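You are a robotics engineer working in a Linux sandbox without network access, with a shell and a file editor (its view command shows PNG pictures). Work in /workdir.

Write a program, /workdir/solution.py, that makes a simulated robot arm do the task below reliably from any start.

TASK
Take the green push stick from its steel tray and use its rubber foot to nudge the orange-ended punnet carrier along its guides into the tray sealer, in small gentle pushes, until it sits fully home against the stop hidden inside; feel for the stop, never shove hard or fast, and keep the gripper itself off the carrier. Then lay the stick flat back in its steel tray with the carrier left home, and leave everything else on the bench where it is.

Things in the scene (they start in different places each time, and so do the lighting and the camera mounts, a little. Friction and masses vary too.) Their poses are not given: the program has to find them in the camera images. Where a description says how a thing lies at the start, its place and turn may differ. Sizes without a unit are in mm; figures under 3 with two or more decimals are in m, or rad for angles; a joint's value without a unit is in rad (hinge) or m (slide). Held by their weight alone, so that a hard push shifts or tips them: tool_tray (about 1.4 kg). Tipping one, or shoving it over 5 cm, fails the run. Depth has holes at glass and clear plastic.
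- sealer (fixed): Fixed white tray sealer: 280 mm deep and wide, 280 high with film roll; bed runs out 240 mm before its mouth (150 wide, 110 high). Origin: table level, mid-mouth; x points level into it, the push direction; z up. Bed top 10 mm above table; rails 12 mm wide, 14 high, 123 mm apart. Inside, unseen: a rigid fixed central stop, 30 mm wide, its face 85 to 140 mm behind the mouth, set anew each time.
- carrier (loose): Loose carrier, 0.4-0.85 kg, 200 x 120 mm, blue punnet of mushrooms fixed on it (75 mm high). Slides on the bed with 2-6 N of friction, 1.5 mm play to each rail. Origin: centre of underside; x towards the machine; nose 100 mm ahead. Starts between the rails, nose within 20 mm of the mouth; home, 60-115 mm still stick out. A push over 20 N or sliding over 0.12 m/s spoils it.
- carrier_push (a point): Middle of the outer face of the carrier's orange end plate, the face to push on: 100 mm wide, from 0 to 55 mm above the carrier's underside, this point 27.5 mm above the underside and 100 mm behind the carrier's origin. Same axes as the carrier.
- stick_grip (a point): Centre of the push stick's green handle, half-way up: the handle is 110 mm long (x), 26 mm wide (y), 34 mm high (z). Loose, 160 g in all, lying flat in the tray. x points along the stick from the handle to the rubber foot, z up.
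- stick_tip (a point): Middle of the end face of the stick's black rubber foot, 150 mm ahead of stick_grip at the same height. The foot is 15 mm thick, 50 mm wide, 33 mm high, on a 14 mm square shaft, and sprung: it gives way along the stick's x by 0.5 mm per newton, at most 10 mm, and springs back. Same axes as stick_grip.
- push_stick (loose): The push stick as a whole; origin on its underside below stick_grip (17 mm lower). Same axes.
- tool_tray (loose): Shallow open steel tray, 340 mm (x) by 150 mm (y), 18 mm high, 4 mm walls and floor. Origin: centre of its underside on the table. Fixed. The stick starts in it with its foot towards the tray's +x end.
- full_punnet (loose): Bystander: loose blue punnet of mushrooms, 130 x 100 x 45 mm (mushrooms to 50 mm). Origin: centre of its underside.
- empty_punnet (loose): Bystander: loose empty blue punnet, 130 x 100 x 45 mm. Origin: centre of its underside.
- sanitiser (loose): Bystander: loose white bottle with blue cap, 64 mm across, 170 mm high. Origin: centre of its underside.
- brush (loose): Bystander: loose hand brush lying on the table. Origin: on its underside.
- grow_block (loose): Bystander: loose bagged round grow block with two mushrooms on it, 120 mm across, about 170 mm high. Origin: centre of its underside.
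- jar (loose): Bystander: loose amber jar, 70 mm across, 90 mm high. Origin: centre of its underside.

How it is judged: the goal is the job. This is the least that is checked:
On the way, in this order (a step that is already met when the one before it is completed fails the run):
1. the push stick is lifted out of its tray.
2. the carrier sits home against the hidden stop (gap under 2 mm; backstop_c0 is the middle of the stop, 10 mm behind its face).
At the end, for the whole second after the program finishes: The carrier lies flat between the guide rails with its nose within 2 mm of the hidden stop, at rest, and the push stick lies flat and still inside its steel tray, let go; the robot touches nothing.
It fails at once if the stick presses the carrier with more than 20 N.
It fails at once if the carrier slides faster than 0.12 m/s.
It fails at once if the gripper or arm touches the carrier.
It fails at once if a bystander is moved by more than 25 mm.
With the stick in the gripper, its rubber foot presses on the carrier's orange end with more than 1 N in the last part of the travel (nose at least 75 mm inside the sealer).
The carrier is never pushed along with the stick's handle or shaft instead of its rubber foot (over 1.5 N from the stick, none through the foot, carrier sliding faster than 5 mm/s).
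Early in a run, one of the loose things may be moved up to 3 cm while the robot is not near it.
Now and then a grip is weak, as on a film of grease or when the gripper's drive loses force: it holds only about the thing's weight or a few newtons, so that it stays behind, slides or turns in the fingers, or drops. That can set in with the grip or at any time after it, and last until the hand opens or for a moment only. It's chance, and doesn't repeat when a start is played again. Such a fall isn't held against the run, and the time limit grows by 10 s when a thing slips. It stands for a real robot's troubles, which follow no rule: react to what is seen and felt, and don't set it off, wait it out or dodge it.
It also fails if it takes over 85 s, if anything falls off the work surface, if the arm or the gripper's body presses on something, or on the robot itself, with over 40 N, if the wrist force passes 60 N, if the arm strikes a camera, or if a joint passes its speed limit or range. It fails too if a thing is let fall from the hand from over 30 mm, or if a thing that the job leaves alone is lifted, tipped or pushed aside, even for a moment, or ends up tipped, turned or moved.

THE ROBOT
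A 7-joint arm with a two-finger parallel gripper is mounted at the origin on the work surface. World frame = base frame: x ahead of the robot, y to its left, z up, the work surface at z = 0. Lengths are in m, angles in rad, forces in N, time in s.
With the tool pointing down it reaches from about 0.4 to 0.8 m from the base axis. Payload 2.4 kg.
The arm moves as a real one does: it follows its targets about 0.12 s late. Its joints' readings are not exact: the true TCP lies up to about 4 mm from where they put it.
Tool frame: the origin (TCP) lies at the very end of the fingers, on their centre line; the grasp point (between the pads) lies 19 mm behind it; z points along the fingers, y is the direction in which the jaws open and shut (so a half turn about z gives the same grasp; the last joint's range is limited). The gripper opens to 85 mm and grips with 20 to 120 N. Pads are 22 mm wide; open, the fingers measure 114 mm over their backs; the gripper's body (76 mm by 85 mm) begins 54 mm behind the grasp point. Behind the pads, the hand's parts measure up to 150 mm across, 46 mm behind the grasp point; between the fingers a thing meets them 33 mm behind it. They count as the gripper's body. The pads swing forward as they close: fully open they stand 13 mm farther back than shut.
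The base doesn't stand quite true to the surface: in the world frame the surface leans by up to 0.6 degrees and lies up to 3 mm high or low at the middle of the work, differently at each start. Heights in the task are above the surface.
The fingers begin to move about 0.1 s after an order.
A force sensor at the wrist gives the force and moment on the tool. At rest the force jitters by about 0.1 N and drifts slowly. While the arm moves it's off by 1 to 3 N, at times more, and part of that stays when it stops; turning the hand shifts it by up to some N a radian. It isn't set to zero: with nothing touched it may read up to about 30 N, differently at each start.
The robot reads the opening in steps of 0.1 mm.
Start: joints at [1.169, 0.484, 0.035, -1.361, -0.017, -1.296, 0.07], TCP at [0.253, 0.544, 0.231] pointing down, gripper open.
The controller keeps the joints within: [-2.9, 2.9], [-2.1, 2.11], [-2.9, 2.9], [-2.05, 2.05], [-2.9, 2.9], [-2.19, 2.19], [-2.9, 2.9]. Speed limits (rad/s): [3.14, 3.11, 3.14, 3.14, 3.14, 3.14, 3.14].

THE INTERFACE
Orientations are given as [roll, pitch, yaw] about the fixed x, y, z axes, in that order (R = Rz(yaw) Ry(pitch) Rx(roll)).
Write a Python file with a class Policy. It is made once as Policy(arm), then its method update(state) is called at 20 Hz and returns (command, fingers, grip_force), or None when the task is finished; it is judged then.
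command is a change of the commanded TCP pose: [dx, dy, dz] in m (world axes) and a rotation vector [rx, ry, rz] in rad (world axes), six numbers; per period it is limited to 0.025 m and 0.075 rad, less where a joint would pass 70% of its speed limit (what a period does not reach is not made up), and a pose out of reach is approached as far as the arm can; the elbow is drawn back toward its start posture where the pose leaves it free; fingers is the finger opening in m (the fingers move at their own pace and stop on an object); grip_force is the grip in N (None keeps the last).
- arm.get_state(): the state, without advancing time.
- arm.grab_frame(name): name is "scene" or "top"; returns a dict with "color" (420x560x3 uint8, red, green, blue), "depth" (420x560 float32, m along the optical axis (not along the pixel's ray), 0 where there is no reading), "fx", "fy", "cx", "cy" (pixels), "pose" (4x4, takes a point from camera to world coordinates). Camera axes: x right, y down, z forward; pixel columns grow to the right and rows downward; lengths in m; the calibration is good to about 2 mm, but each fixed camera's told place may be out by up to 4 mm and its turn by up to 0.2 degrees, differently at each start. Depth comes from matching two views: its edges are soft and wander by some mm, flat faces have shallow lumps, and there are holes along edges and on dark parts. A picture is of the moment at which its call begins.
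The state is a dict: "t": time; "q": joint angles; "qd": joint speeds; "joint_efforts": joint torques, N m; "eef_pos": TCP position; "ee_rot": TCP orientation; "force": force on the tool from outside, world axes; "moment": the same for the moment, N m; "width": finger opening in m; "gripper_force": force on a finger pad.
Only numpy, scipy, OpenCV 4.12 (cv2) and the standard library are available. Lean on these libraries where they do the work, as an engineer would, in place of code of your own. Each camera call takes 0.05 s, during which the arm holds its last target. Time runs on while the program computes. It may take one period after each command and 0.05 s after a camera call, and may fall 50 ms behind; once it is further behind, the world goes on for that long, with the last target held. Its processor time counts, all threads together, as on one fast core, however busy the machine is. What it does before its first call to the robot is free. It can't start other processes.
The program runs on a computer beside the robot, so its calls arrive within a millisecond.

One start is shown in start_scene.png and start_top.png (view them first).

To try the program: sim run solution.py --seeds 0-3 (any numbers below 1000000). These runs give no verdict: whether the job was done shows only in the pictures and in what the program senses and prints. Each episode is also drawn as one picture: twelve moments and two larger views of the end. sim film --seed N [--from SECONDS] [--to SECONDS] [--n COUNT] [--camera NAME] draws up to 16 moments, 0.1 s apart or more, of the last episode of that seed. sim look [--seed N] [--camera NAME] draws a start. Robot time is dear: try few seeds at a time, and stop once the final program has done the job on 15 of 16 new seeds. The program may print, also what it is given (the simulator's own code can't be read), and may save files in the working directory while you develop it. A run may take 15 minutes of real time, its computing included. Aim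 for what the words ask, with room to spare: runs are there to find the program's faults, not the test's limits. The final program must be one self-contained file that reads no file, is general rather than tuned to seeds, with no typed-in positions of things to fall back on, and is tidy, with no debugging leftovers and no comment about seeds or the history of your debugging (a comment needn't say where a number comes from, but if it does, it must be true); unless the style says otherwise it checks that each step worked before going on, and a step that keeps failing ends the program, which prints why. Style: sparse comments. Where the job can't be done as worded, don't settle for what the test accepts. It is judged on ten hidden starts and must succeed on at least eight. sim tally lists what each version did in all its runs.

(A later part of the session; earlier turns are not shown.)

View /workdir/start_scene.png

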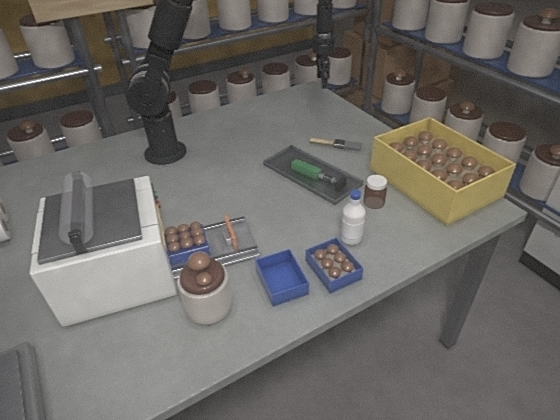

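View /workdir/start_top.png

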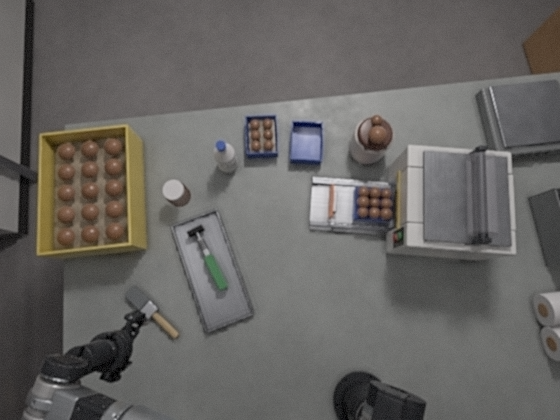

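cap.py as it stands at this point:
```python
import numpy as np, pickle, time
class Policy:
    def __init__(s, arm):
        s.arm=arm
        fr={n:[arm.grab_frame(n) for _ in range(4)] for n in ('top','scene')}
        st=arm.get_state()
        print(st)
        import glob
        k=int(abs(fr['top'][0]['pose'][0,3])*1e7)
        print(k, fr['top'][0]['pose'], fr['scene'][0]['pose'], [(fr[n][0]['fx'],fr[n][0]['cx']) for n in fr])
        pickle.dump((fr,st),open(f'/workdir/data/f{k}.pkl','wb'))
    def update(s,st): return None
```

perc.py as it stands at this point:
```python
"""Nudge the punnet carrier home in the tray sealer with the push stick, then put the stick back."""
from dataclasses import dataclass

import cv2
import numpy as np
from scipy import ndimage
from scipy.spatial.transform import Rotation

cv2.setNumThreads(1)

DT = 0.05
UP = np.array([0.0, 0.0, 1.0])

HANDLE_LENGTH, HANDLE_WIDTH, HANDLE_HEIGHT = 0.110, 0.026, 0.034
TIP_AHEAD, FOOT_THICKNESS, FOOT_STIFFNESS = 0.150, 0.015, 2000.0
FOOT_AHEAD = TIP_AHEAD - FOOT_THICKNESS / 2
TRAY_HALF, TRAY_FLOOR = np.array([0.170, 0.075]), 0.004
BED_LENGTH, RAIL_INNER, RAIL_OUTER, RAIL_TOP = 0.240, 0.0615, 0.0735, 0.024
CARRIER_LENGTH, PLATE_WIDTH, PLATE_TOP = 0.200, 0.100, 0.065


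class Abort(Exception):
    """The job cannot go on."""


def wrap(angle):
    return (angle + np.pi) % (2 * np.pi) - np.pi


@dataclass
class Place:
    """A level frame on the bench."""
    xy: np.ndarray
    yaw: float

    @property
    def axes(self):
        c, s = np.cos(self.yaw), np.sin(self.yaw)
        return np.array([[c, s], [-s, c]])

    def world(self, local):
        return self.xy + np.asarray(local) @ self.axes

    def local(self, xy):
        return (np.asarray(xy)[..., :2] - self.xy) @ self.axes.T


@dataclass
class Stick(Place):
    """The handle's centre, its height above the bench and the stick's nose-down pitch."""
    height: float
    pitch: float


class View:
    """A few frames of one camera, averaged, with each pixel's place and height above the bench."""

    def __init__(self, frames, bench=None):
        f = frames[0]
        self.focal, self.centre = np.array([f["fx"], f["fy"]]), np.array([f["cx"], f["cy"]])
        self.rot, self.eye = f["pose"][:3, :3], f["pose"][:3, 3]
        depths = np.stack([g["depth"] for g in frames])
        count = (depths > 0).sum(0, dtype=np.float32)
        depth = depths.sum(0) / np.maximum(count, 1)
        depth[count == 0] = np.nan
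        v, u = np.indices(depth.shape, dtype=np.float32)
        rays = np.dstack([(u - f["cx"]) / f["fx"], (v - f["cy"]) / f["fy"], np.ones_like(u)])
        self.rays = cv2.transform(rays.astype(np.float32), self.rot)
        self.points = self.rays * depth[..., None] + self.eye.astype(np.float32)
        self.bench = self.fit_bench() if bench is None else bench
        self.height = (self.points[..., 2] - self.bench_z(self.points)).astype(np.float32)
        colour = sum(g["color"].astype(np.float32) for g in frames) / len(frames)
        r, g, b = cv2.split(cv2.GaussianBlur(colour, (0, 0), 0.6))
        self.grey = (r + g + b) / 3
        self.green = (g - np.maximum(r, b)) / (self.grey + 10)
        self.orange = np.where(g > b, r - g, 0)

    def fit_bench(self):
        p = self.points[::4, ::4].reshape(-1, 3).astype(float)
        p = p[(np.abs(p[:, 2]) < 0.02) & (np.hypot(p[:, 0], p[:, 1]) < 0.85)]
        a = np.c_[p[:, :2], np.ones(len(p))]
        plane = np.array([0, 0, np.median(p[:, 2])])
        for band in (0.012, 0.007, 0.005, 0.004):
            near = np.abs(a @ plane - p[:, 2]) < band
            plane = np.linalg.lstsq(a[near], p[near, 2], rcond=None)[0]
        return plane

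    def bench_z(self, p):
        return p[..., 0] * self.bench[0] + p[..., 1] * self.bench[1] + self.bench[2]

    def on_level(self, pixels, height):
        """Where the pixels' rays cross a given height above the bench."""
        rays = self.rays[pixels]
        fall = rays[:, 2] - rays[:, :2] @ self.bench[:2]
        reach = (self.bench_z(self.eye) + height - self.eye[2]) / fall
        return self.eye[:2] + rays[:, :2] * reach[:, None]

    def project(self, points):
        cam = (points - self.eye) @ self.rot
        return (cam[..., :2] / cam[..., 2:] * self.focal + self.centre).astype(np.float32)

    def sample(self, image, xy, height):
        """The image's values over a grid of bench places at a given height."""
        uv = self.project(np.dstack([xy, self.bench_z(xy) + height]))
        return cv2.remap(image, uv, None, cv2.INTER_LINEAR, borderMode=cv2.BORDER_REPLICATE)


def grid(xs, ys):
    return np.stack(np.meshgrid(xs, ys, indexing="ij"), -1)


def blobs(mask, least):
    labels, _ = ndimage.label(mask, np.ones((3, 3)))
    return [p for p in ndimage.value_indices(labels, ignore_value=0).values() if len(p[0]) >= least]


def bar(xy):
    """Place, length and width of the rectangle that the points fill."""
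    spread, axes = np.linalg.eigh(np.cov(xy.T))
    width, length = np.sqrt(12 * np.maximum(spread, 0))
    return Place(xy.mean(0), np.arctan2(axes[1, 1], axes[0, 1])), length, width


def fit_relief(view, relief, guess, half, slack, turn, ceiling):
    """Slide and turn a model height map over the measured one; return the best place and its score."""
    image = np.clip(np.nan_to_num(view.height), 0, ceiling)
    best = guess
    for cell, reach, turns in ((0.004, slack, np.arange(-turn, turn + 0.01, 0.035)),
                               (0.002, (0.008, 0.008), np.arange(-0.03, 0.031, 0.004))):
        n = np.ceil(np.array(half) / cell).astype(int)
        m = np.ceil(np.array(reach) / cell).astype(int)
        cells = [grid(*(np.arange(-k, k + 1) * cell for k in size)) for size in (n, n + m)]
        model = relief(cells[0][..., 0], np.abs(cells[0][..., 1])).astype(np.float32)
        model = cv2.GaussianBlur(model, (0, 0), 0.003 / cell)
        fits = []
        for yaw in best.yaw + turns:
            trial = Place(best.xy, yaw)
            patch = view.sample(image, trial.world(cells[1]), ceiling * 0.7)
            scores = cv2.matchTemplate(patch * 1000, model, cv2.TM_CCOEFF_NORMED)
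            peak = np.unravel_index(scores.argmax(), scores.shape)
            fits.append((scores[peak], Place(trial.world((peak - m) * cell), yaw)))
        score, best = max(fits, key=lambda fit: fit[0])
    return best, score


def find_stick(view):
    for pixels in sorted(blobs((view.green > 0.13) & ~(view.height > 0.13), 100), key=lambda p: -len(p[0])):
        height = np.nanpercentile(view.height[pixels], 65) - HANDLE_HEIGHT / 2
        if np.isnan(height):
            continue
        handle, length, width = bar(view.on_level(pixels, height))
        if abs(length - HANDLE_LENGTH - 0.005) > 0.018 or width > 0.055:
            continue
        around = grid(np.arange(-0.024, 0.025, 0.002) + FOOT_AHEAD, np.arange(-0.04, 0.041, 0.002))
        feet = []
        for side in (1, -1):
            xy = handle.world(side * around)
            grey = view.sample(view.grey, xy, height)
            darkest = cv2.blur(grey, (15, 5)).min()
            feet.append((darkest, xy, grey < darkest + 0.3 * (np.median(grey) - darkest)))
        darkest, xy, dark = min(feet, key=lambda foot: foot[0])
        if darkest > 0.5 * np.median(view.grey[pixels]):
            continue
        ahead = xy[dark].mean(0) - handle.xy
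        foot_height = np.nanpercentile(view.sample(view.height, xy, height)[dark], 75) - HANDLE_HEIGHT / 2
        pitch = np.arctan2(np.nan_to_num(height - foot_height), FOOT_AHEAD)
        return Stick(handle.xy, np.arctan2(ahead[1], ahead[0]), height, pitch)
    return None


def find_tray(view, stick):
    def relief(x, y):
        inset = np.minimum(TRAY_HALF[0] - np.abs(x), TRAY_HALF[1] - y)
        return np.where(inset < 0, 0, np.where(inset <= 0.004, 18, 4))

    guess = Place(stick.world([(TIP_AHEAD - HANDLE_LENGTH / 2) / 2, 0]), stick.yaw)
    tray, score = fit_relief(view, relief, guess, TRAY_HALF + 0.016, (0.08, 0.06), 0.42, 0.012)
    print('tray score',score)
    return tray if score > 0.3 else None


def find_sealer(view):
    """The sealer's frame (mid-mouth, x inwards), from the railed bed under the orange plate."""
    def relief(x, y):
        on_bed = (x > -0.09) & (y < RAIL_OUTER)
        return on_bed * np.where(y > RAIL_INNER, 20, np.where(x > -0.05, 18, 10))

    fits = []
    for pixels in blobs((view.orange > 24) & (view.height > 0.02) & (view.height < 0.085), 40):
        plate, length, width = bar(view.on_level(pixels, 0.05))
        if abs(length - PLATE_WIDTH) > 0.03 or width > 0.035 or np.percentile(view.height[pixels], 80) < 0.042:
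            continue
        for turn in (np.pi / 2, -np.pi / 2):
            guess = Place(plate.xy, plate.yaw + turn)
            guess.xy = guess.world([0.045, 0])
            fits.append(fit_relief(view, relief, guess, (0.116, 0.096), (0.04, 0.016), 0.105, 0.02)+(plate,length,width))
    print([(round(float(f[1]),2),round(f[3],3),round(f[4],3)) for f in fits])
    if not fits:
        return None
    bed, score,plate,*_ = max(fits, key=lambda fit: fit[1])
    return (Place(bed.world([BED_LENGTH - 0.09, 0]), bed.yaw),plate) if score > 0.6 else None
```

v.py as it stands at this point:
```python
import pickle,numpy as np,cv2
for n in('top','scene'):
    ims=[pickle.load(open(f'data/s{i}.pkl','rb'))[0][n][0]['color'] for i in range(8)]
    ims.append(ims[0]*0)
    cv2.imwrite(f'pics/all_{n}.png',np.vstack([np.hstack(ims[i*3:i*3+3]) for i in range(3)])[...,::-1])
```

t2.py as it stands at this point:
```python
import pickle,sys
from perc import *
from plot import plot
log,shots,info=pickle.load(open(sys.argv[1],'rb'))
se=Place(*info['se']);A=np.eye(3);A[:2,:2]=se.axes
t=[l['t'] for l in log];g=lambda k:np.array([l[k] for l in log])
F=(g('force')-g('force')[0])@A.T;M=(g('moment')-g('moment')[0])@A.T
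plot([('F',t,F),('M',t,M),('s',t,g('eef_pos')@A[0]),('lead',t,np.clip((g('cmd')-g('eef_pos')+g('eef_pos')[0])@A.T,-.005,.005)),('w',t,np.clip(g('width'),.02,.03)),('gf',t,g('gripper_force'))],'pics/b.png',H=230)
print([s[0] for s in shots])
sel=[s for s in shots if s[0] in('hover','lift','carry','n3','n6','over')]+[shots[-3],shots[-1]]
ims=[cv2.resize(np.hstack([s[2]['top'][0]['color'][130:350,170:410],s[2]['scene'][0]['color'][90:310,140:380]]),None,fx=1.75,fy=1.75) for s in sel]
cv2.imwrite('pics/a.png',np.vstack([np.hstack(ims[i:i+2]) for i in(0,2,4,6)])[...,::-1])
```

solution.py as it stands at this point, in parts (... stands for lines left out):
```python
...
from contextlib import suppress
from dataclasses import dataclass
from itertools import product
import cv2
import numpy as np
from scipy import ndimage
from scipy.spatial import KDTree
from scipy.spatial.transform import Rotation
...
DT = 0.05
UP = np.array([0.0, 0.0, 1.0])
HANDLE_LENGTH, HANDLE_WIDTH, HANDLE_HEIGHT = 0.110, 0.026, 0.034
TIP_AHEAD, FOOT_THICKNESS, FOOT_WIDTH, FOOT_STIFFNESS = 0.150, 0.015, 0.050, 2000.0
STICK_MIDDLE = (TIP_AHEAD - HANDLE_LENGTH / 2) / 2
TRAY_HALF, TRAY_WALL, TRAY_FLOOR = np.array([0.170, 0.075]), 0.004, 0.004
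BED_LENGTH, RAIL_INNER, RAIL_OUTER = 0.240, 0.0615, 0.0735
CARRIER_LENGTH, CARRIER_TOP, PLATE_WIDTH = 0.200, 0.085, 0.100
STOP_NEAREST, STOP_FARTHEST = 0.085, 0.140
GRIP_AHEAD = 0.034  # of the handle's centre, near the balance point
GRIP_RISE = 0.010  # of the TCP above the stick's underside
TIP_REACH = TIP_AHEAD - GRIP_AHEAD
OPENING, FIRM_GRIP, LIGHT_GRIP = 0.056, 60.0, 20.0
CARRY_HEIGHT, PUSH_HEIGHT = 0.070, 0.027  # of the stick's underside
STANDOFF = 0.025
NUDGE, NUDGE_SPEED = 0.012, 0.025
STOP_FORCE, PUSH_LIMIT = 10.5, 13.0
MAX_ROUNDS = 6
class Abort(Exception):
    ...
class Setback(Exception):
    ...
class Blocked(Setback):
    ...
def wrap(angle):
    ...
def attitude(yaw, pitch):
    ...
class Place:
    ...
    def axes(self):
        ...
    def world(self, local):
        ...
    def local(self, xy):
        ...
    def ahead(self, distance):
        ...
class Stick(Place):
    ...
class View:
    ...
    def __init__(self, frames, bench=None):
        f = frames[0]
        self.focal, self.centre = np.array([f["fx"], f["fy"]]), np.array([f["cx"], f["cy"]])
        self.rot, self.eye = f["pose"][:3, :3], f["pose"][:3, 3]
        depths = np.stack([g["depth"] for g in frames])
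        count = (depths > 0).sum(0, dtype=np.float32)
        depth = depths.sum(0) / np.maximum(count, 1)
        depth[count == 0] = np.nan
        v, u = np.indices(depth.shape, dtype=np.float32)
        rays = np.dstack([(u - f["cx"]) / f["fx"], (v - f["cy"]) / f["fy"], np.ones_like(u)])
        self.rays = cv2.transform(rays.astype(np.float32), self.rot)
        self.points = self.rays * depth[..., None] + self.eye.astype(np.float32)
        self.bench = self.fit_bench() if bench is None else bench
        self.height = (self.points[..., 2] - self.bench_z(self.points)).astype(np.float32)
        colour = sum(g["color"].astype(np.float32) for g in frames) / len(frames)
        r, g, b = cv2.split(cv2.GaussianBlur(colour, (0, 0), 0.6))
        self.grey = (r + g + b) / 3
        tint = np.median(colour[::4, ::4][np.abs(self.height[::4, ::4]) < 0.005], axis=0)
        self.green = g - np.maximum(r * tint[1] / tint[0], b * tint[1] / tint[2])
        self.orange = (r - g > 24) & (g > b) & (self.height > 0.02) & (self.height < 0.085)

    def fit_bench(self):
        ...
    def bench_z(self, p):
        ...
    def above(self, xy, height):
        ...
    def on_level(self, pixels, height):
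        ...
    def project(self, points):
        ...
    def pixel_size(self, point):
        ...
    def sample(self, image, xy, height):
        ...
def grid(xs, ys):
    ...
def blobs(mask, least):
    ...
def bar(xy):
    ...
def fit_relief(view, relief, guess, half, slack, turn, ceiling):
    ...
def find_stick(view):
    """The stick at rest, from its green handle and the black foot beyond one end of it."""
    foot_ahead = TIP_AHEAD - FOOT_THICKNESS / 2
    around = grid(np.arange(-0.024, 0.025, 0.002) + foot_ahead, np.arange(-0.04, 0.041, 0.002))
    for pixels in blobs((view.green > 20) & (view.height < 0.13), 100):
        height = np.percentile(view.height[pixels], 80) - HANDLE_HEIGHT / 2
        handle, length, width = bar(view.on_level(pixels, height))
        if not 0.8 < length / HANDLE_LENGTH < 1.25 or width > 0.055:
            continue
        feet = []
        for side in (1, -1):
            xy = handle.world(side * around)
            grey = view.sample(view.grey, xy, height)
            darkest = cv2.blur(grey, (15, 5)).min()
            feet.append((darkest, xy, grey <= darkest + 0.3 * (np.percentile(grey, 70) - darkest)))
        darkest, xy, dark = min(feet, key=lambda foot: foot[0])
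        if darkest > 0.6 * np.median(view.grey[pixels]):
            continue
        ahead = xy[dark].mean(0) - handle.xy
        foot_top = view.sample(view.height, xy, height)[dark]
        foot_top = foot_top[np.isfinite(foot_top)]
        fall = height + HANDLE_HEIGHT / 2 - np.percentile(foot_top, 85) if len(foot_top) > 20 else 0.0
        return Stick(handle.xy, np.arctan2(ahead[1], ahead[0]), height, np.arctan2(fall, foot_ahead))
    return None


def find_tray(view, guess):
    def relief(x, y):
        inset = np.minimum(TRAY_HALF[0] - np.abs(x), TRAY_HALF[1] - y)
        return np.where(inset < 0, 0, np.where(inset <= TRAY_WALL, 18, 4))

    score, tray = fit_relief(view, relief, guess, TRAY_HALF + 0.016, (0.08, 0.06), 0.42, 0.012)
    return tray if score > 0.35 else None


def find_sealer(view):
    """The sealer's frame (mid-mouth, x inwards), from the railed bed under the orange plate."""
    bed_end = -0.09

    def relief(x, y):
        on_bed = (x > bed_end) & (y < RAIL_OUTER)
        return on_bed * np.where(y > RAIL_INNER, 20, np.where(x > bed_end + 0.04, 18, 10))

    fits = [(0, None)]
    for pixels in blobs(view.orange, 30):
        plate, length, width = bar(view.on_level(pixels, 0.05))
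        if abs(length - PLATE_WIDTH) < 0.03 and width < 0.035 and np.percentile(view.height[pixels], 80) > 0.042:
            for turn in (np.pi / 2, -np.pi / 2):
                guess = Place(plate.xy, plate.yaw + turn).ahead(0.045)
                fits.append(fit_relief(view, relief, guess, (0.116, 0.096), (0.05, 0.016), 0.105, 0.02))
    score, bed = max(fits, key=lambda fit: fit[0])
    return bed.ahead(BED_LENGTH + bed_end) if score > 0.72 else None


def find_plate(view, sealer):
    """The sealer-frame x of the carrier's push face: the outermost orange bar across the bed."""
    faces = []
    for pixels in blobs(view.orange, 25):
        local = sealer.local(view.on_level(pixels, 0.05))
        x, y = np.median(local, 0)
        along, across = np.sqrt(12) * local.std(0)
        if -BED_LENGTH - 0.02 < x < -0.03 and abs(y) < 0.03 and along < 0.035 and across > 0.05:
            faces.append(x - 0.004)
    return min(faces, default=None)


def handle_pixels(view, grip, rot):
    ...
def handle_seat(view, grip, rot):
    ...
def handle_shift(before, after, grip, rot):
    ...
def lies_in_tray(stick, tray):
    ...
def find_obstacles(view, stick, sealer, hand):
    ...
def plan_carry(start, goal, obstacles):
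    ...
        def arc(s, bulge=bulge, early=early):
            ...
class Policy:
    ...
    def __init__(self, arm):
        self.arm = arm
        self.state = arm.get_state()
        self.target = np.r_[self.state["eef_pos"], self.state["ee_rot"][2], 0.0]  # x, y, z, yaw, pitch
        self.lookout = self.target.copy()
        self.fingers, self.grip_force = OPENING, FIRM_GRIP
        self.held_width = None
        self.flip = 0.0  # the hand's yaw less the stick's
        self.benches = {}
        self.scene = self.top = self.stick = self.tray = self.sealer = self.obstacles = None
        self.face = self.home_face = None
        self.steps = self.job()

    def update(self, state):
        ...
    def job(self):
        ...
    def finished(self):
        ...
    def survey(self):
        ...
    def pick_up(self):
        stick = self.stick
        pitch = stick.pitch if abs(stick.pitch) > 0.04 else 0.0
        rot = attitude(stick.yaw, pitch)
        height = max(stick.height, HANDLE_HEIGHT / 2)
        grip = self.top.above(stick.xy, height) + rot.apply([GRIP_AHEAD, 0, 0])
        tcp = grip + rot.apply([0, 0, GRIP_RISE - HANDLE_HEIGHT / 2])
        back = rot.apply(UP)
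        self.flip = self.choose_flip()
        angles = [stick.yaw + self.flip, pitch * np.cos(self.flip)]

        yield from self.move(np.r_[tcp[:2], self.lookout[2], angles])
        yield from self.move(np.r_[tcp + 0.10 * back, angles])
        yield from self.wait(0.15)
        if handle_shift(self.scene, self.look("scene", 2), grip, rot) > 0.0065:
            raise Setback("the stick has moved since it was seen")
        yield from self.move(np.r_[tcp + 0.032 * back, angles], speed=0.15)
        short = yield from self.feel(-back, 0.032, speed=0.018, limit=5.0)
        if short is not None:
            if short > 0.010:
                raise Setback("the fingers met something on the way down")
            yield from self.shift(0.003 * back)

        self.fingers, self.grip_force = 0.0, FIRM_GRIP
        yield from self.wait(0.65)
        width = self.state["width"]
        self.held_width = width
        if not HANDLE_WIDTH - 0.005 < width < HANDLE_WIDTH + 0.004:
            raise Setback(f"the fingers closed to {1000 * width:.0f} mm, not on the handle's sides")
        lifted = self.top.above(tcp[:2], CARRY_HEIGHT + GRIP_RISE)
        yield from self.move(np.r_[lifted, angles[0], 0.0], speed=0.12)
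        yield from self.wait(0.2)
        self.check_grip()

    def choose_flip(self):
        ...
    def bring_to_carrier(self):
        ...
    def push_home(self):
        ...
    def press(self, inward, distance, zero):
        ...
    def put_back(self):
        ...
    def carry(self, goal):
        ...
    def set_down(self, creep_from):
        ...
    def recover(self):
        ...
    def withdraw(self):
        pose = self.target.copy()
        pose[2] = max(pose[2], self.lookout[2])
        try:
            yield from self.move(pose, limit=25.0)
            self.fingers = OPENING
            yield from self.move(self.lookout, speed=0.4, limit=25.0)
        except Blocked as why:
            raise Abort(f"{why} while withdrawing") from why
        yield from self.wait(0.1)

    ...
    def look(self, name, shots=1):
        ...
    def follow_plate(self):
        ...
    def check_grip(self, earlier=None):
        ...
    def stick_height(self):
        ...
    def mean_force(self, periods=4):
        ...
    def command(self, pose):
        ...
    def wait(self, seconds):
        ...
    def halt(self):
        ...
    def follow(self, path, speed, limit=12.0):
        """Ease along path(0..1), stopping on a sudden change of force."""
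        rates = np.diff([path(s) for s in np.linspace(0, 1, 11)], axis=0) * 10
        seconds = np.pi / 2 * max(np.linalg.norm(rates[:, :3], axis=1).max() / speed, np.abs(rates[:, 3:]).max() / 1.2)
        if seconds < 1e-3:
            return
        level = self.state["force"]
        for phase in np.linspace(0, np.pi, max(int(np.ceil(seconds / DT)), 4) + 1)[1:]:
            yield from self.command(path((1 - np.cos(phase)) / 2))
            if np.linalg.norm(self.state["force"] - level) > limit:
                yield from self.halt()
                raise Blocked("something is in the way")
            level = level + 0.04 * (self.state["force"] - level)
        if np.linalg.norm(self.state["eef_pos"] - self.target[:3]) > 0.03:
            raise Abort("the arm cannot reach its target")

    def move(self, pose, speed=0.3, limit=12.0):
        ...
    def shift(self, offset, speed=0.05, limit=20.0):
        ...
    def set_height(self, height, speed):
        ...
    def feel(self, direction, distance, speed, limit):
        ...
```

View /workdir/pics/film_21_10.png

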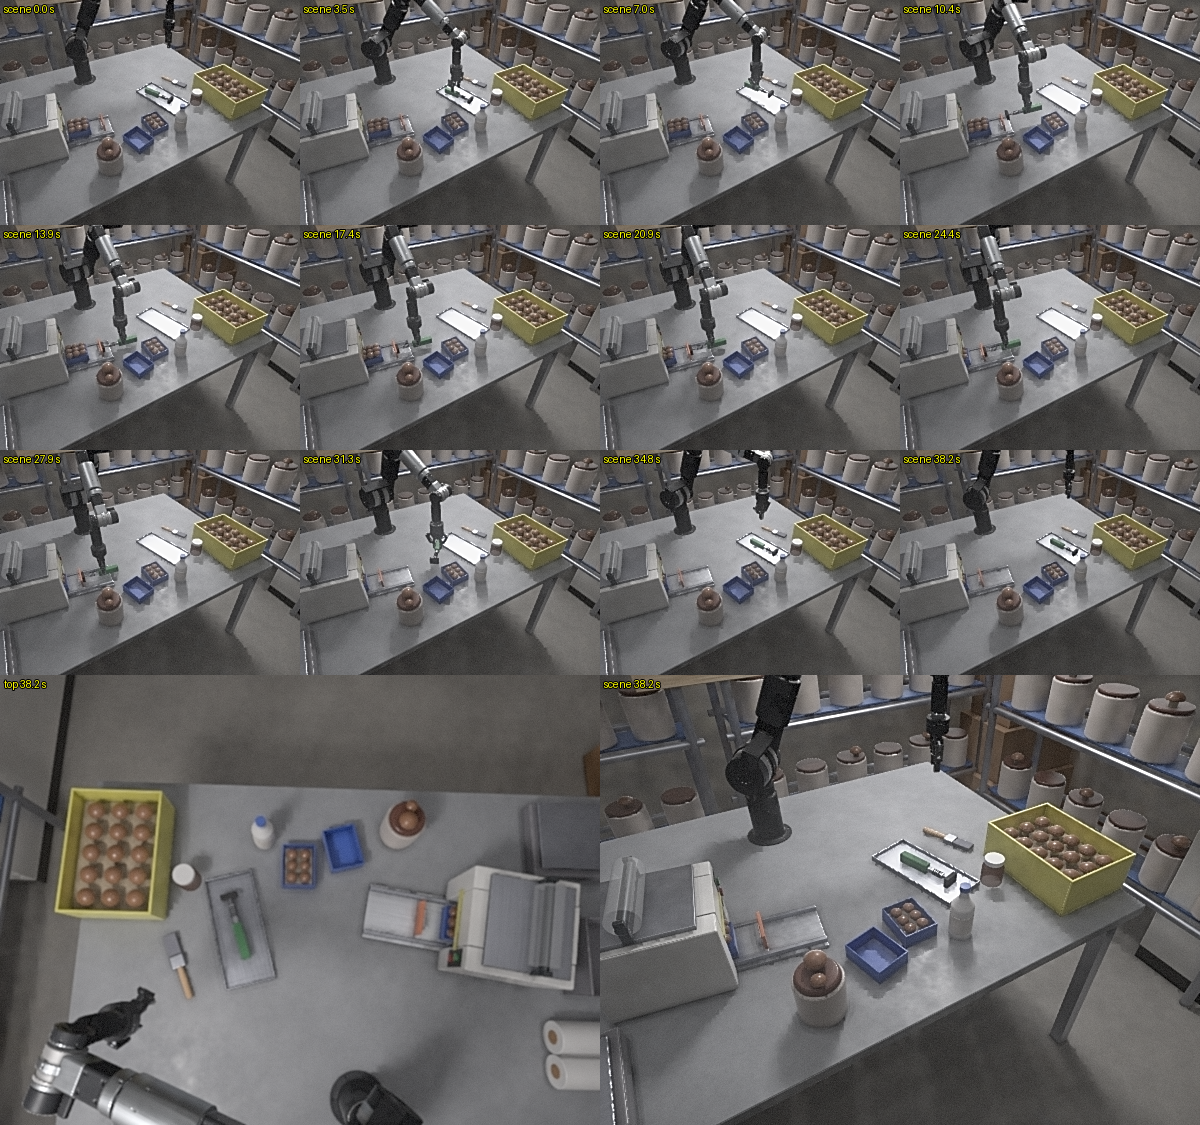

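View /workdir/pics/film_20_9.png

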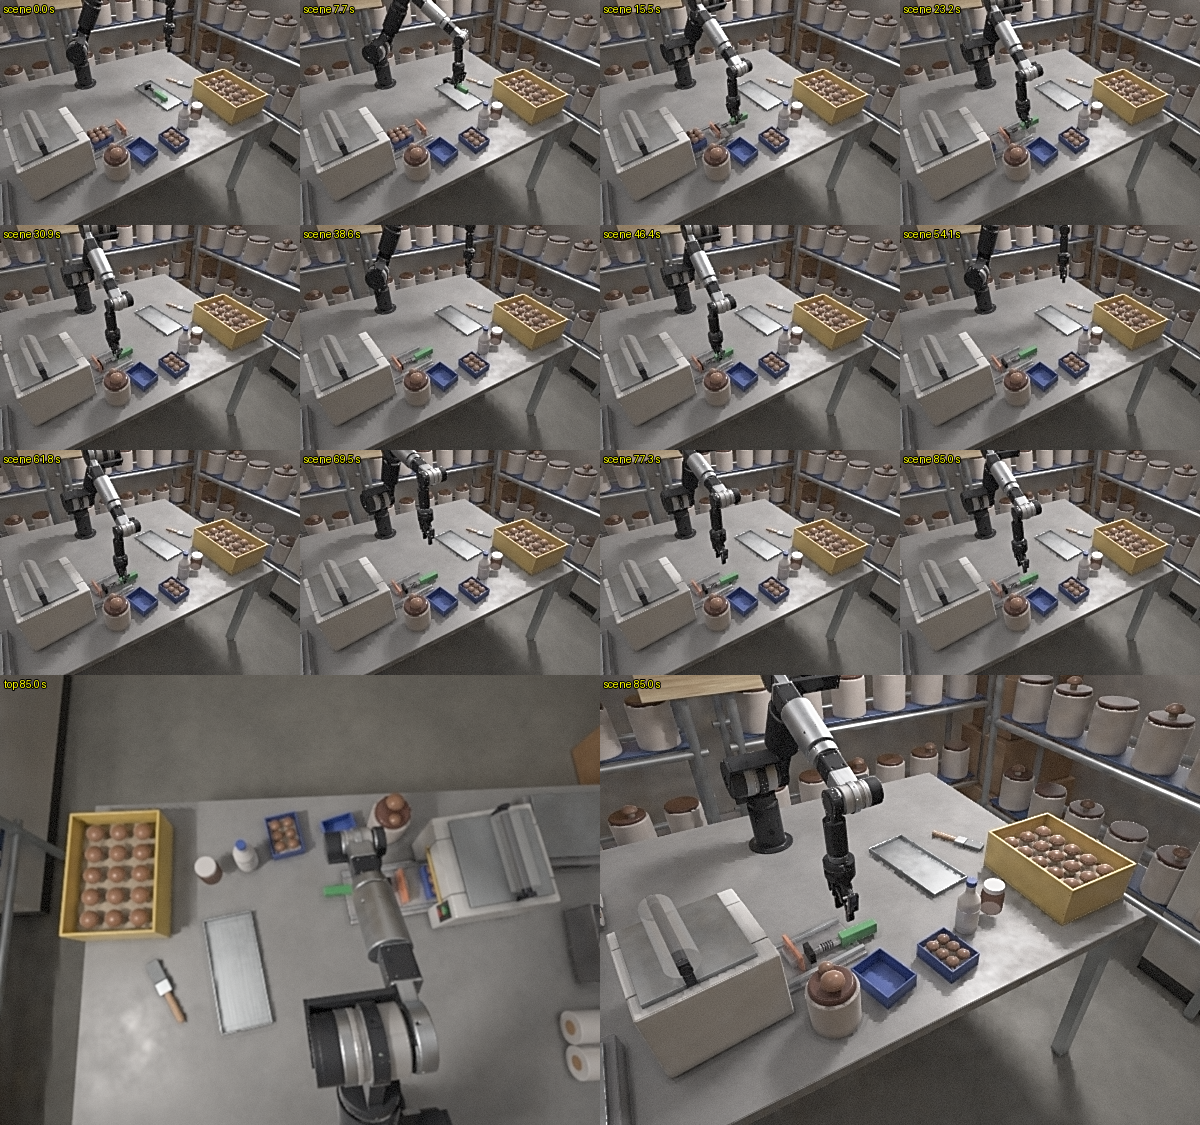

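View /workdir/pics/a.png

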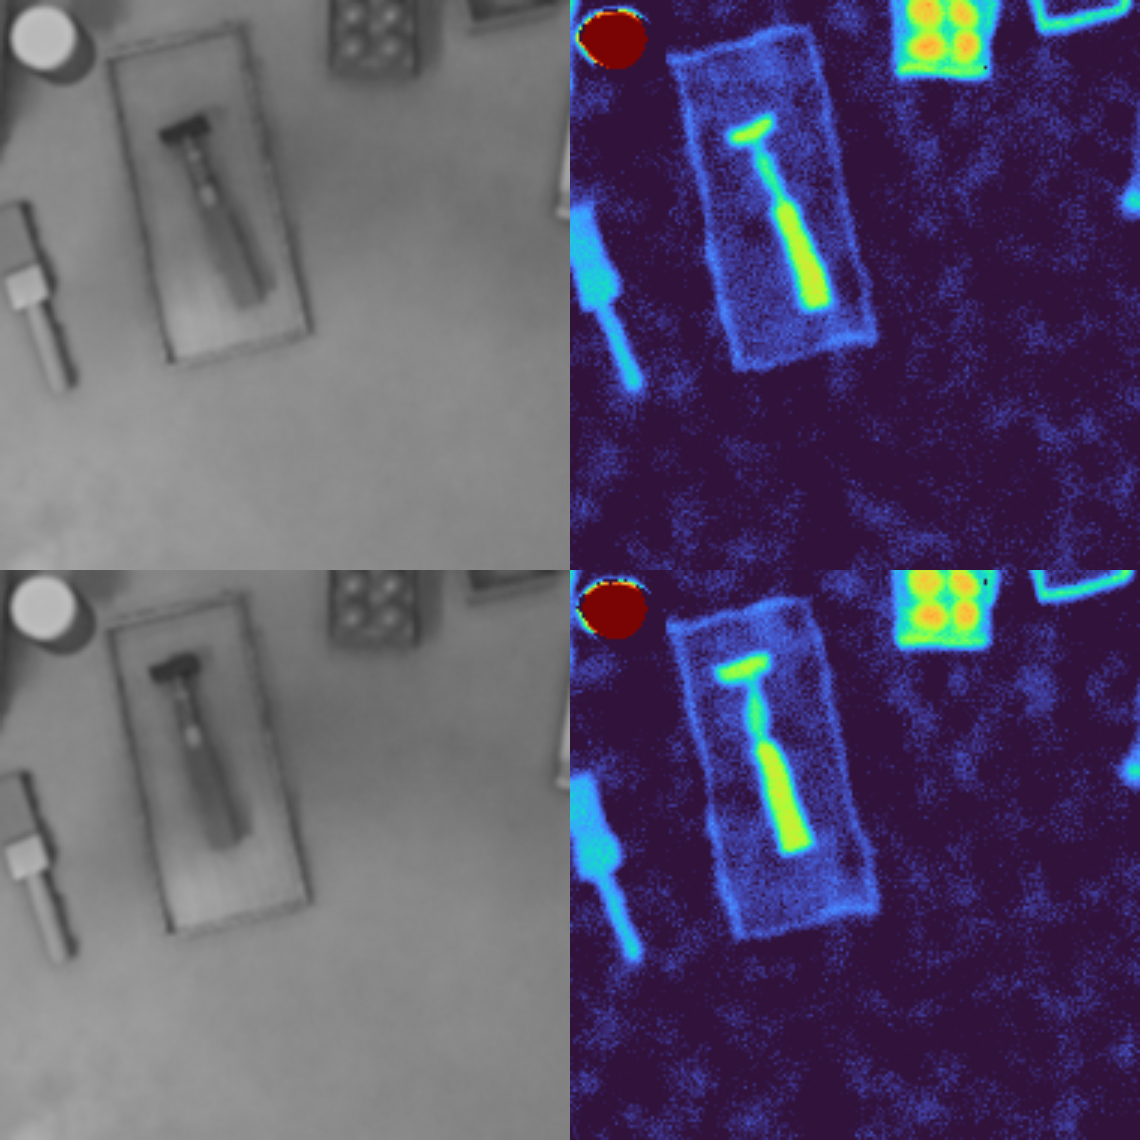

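```bash
cd /workdir; cat > cap.py <<'E'
import numpy as np, pickle
class Policy:
    def __init__(s, arm):
        fr={n:[arm.grab_frame(n) for _ in range(k)] for n,k in (('top',3),('scene',2))}
        k=int(abs(fr['top'][0]['pose'][0,3])*1e7);print('id',k)
        pickle.dump((fr,None),open(f'/workdir/data/f{k}.pkl','wb'))
    def update(s,st): return None
E
sim run cap.py --seeds 8-31 | grep ' id ' | awk '{print $2}' | (i=8; while read k; do mv data/f$k.pkl data/s$i.pkl; i=$((i+1)); done)
python3 - <<'E'
s=open('solution.py').read()
def rep(a,b):
    global s
    assert s.count(a)==1,a
    s=s.replace(a,b)
rep('''        self.green = g - np.maximum(r * tint[1] / tint[0], b * tint[1] / tint[2])
        self.orange = (r - g > 24) & (g > b) & (self.height > 0.02) & (self.height < 0.085)
''','''        r, b = r * tint[1] / tint[0], b * tint[1] / tint[2]
        self.green = g - np.maximum(r, b)
        self.orange = (r - g) * ((g > b) & (self.height > 0.02) & (self.height < 0.085))
''')
a=s.index('def blobs');b=s.index('def bar')
s=s[:a]+'''def blobs(strength, floor, least):
    """Pixel indices of the patches above `floor`, each trimmed to half its own peak, largest first."""
    labels, _ = ndimage.label(strength > floor, np.ones((3, 3)))
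    parts = []
    for v, u in ndimage.value_indices(labels, ignore_value=0).values():
        if len(v) >= least:
            strong = strength[v, u] > 0.5 * np.percentile(strength[v, u], 90)
            parts.append((v[strong], u[strong]))
    return sorted(parts, key=lambda part: -len(part[0]))


'''+s[b:]
rep('blobs((view.green > 0.13)' if 0 else 'blobs((view.green > 20) & (view.height < 0.13), 100)','blobs(view.green * ~(view.height > 0.13), 10, 100)')
rep('''        height = np.percentile(view.height[pixels], 80) - HANDLE_HEIGHT / 2
''','''        height = np.percentile(np.nan_to_num(view.height[pixels]), 80) - HANDLE_HEIGHT / 2
''')
rep('blobs(view.orange, 30)','blobs(view.orange, 16, 40)')
rep('blobs(view.orange, 25)','blobs(view.orange, 16, 30)')
rep('''            darkest = cv2.blur(grey, (15, 5)).min()
            feet.append((darkest, xy, grey <= darkest + 0.3 * (np.percentile(grey, 70) - darkest)))
        darkest, xy, dark = min(feet, key=lambda foot: foot[0])
        if darkest > 0.6 * np.median(view.grey[pixels]):
            continue
''','''            darkest, ground = cv2.blur(grey, (15, 5)).min(), np.percentile(grey, 70)
            feet.append((darkest / ground, xy, grey <= darkest + 0.3 * abs(ground - darkest)))
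        shade, xy, dark = min(feet, key=lambda foot: foot[0])
        if shade > 0.75:
            continue
''')
rep('''        yield from self.move(np.r_[lifted, angles[0], 0.0], speed=0.12)
''','''        # Closing presses the stick down, and the lift takes that force off again.
        yield from self.move(np.r_[lifted, angles[0], 0.0], speed=0.12, limit=40.0)
''')
rep('''        yield from self.move(np.r_[tcp[:2], self.lookout[2], angles])
''','''        yield from self.move(np.r_[tcp[:2], self.lookout[2], angles], speed=0.4, limit=20.0)
''')
rep('''            yield from self.move(self.lookout, speed=0.4, limit=25.0)
''','''            swing = np.arctan2(self.lookout[1], self.lookout[0]) - np.arctan2(pose[1], pose[0])
            yield from self.move(np.r_[self.lookout, pose[3] + swing, 0.0], speed=0.45, limit=25.0)
''')
rep('self.lookout = self.target.copy()','self.lookout = self.target[:3].copy()')
rep('.max() / 1.2)','.max() / 1.3)')
open('solution.py','w').write(s)
E
sed -i "s/,'max z carry',max(l\['eef_pos'\]\[2\] for l in s.log if l\['phase'\] in('bring','back')).round(3))/,'max z carry',round(max([l['eef_pos'][2] for l in s.log if l['phase'] in('bring','back')]+[0]),3))/" wrap.txt
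cat > t6.py <<'E'
import pickle,time,re
src=open('solution.py').read()
src=src.replace("        shade, xy, dark = min","        D['shade']=[round(float(f[0]),2) for f in feet];D['len']=round(length*1e3);D['w']=round(width*1e3);D['g']=int(view.green[pixels].max())\n        shade, xy, dark = min").replace("    return tray if","    D['tray']=round(float(score),2)\n    return tray if").replace("    return bed.ahead","    D['bed']=sorted([round(float(f[0]),2) for f in fits])[-2:]\n    return bed.ahead").replace("            faces.append(","            D['pl']=(int(along*1e3),int(across*1e3),int(view.orange[pixels].max()));faces.append(")
D={};exec(src)
ims=[]
for i in range(32):
    fr=pickle.load(open(f'data/s{i}.pkl','rb'))[0];D.clear()
    v=View(fr['top'][:3]);s=find_stick(v);tr=find_tray(v,s.ahead(STICK_MIDDLE));se=find_sealer(v);f=find_plate(v,se)
    ob=find_obstacles(v,s,se,np.array([.253,.544]));goal=se.ahead(f-STANDOFF-TIP_REACH);arc,h=plan_carry(s.ahead(GRIP_AHEAD),goal,ob)
    L=goal.local(ob);clr=np.linalg.norm(np.maximum(np.abs(L-[-.03,0])-[.06,.03],0),axis=1).min()
    sv=View(fr['scene'][:2]);rot=attitude(s.yaw,0);g=v.above(s.xy,s.height)+rot.apply([GRIP_AHEAD,0,0])
    print(i,*D.values(),f'nose {(f+.2)*1e3:.0f} h {s.height*1e3:.0f} p {s.pitch:.3f}',lies_in_tray(s,tr),f'carry {h:.3f}',arc.__defaults__,f'clr {clr*1e3:.0f} stray {handle_seat(sv,g,rot)[0]*1e3:.0f} n {len(handle_pixels(sv,g,rot)[1])} r {np.hypot(*goal.xy):.2f} {np.hypot(*s.ahead(.034).xy):.2f}')
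    im=fr['top'][0]['color'][...,::-1].copy()
    def poly(P,pts,h):
        xy=P.world(pts);uv=v.project(np.c_[xy,v.bench_z(xy)+h]);cv2.polylines(im,[np.round(uv*8).astype(np.int32)],True,(0,0,255),1,cv2.LINE_AA,3)
    R=lambda a,b,c:[(a,-c),(b,-c),(b,c),(a,c)]
    poly(s,R(.135,.15,.03),s.height+.017);poly(tr,R(-.17,.17,.075),.018);poly(se,R(-.24,0,.0735),.024);poly(goal,R(-.089,.116,.013),.05)
    ims.append(im[130:350,160:440])
cv2.imwrite('pics/a.png',np.vstack([np.hstack(ims[i:i+6]) for i in range(8,32,6)]))
E
python3 t6.py
```

View /workdir/pics/a.png

```text
0 [0.25, 0.78] 105 25 44 0.49 [0.68, 0.91] (19, 99, 46) nose 3 h 21 p 0.032 True carry 0.070 (0, 0) clr 43 stray 3 n 209 r 0.60 0.52
1 [0.9, 0.31] 105 27 53 0.52 [0.66, 0.92] (17, 94, 42) nose 3 h 20 p 0.008 True carry 0.070 (0, 0) clr 124 stray 1 n 210 r 0.58 0.54
2 [0.65, 0.39] 107 26 43 0.54 [0.3, 0.91] (19, 98, 49) nose -7 h 20 p 0.019 True carry 0.070 (0, 0) clr 105 stray 1 n 290 r 0.58 0.52
3 [0.55, 0.25] 108 27 49 0.52 [0.15, 0.92] (19, 95, 45) nose 7 h 21 p 0.039 True carry 0.070 (0, 0) clr 173 stray 2 n 344 r 0.57 0.58
4 [0.33, 0.77] 105 25 37 0.52 [0.15, 0.9] (20, 99, 47) nose 11 h 20 p 0.009 True carry 0.070 (0, 0) clr 93 stray 2 n 262 r 0.62 0.56
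5 [0.74, 0.38] 106 26 47 0.51 [0.06, 0.91] (17, 98, 45) nose -17 h 21 p 0.019 True carry 0.070 (0, 0) clr 78 stray 1 n 367 r 0.63 0.57
6 [0.91, 0.42] 103 24 40 0.55 [0.68, 0.92] (17, 98, 38) nose 7 h 22 p 0.037 True carry 0.070 (0, 0) clr 101 stray -3 n 219 r 0.61 0.54
7 [0.59, 0.28] 107 28 46 0.54 [0.59, 0.92] (18, 98, 43) nose 9 h 20 p 0.024 True carry 0.070 (0, 0) clr 178 stray 7 n 336 r 0.52 0.50
8 [0.89, 0.3] 105 26 48 0.54 [0.09, 0.92] (18, 95, 45) nose -11 h 20 p 0.012 True carry 0.070 (0, 0) clr 162 stray 9 n 336 r 0.54 0.54
9 [0.33, 0.89] 105 27 47 0.53 [0.07, 0.91] (20, 97, 50) nose -17 h 20 p 0.019 True carry 0.070 (0, 0) clr 121 stray 7 n 333 r 0.61 0.56
10 [0.99, 0.47] 102 25 35 0.47 [0.6, 0.92] (19, 97, 44) nose -1 h 22 p 0.032 True carry 0.070 (0, 0) clr 16 stray -7 n 168 r 0.57 0.56
11 [0.71, 0.33] 104 24 45 0.54 [0.19, 0.91] (18, 96, 58) nose 11 h 20 p 0.020 True carry 0.070 (0, 0) clr 145 stray 1 n 299 r 0.51 0.50
12 [0.81, 0.25] 106 29 43 0.55 [0.17, 0.93] (20, 93, 44) nose 9 h 20 p 0.022 True carry 0.070 (0, 0) clr 194 stray 11 n 334 r 0.52 0.55
13 [0.83, 0.38] 106 27 35 0.56 [0.16, 0.91] (17, 97, 40) nose 11 h 21 p 0.033 True carry 0.070 (0, 0) clr 206 stray 3 n 301 r 0.54 0.52
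14 [0.62, 0.22] 105 24 45 0.48 [0.7, 0.92] (16, 94, 38) nose 1 h 20 p 0.026 True carry 0.070 (0, 0) clr 173 stray -0 n 281 r 0.52 0.52
15 [0.8, 0.35] 103 24 33 0.51 [0.1, 0.92] (14, 93, 40) nose -3 h 19 p 0.029 True carry 0.070 (0, 0) clr 118 stray 2 n 347 r 0.58 0.50
16 [0.86, 0.34] 105 27 37 0.51 [0.55, 0.88] (17, 100, 48) nose -17 h 20 p 0.011 True carry 0.070 (0, 0) clr 49 stray 3 n 374 r 0.66 0.56
17 [0.75, 0.47] 104 26 41 0.54 [0.54, 0.91] (19, 97, 47) nose 9 h 20 p 0.026 True carry 0.070 (0, 0) clr 142 stray 2 n 243 r 0.60 0.63
18 [0.39, 0.8] 107 27 51 0.47 [0.58, 0.89] (17, 98, 45) nose 1 h 21 p 0.021 True carry 0.070 (0, 0) clr 123 stray 2 n 240 r 0.57 0.59
19 [0.82, 0.44] 105 27 34 0.53 [0.09, 0.92] (18, 94, 40) nose -5 h 21 p 0.037 True carry 0.070 (0, 0) clr 201 stray 12 n 397 r 0.50 0.47
20 [0.74, 0.39] 105 27 48 0.53 [0.6, 0.93] (19, 93, 36) nose 7 h 20 p 0.025 True carry 0.070 (0, 0) clr 256 stray 7 n 369 r 0.43 0.56
21 [0.64, 0.36] 105 25 29 0.46 [0.61, 0.89] (19, 101, 45) nose 17 h 22 p 0.029 True carry 0.070 (0, 0) clr 157 stray 1 n 256 r 0.53 0.52
22 [0.52, 0.23] 105 25 49 0.51 [0.04, 0.9] (16, 96, 41) nose -17 h 22 p 0.057 True carry 0.070 (0, 0) clr 111 stray 7 n 338 r 0.60 0.56
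23 [0.58, 0.27] 103 25 38 0.51 [0.14, 0.92] (19, 96, 45) nose 7 h 22 p 0.038 True carry 0.070 (0, 0) clr 122 stray -0 n 242 r 0.53 0.53
24 [0.82, 0.38] 107 26 46 0.52 [0.63, 0.91] (21, 93, 47) nose 7 h 20 p 0.018 True carry 0.070 (0, 0) clr 250 stray 3 n 316 r 0.47 0.53
25 [0.63, 0.39] 103 27 34 0.5 [0.09, 0.92] (17, 95, 43) nose -12 h 20 p 0.028 True carry 0.070 (0, 0) clr 162 stray 0 n 283 r 0.55 0.55
26 [0.75, 0.44] 104 25 32 0.47 [0.13, 0.92] (19, 96, 44) nose 1 h 22 p 0.038 True carry 0.070 (0, 0) clr 230 stray 1 n 226 r 0.41 0.53
27 [0.47, 0.3] 106 27 40 0.45 [0.64, 0.91] (17, 98, 39) nose -7 h 21 p 0.034 True carry 0.120 (0, 0.8) clr 34 stray 0 n 265 r 0.58 0.55
28 [0.57, 0.24] 104 25 36 0.53 [0.09, 0.92] (17, 96, 46) nose 3 h 20 p 0.019 True carry 0.070 (0, 0) clr 130 stray -1 n 210 r 0.59 0.50
29 [0.69, 0.28] 105 25 42 0.47 [0.08, 0.92] (16, 94, 46) nose -19 h 22 p 0.026 True carry 0.070 (0, 0) clr 89 stray -1 n 246 r 0.54 0.54
30 [0.83, 0.31] 104 25 28 0.45 [0.43, 0.92] (18, 94, 41) nose -1 h 21 p 0.028 True carry 0.070 (0, 0) clr 130 stray 3 n 408 r 0.58 0.60
31 [0.32, 0.84] 107 27 43 0.51 [0.52, 0.9] (18, 95, 49) nose 13 h 21 p 0.033 True carry 0.070 (0, 0) clr 158 stray 2 n 267 r 0.58 0.50
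```

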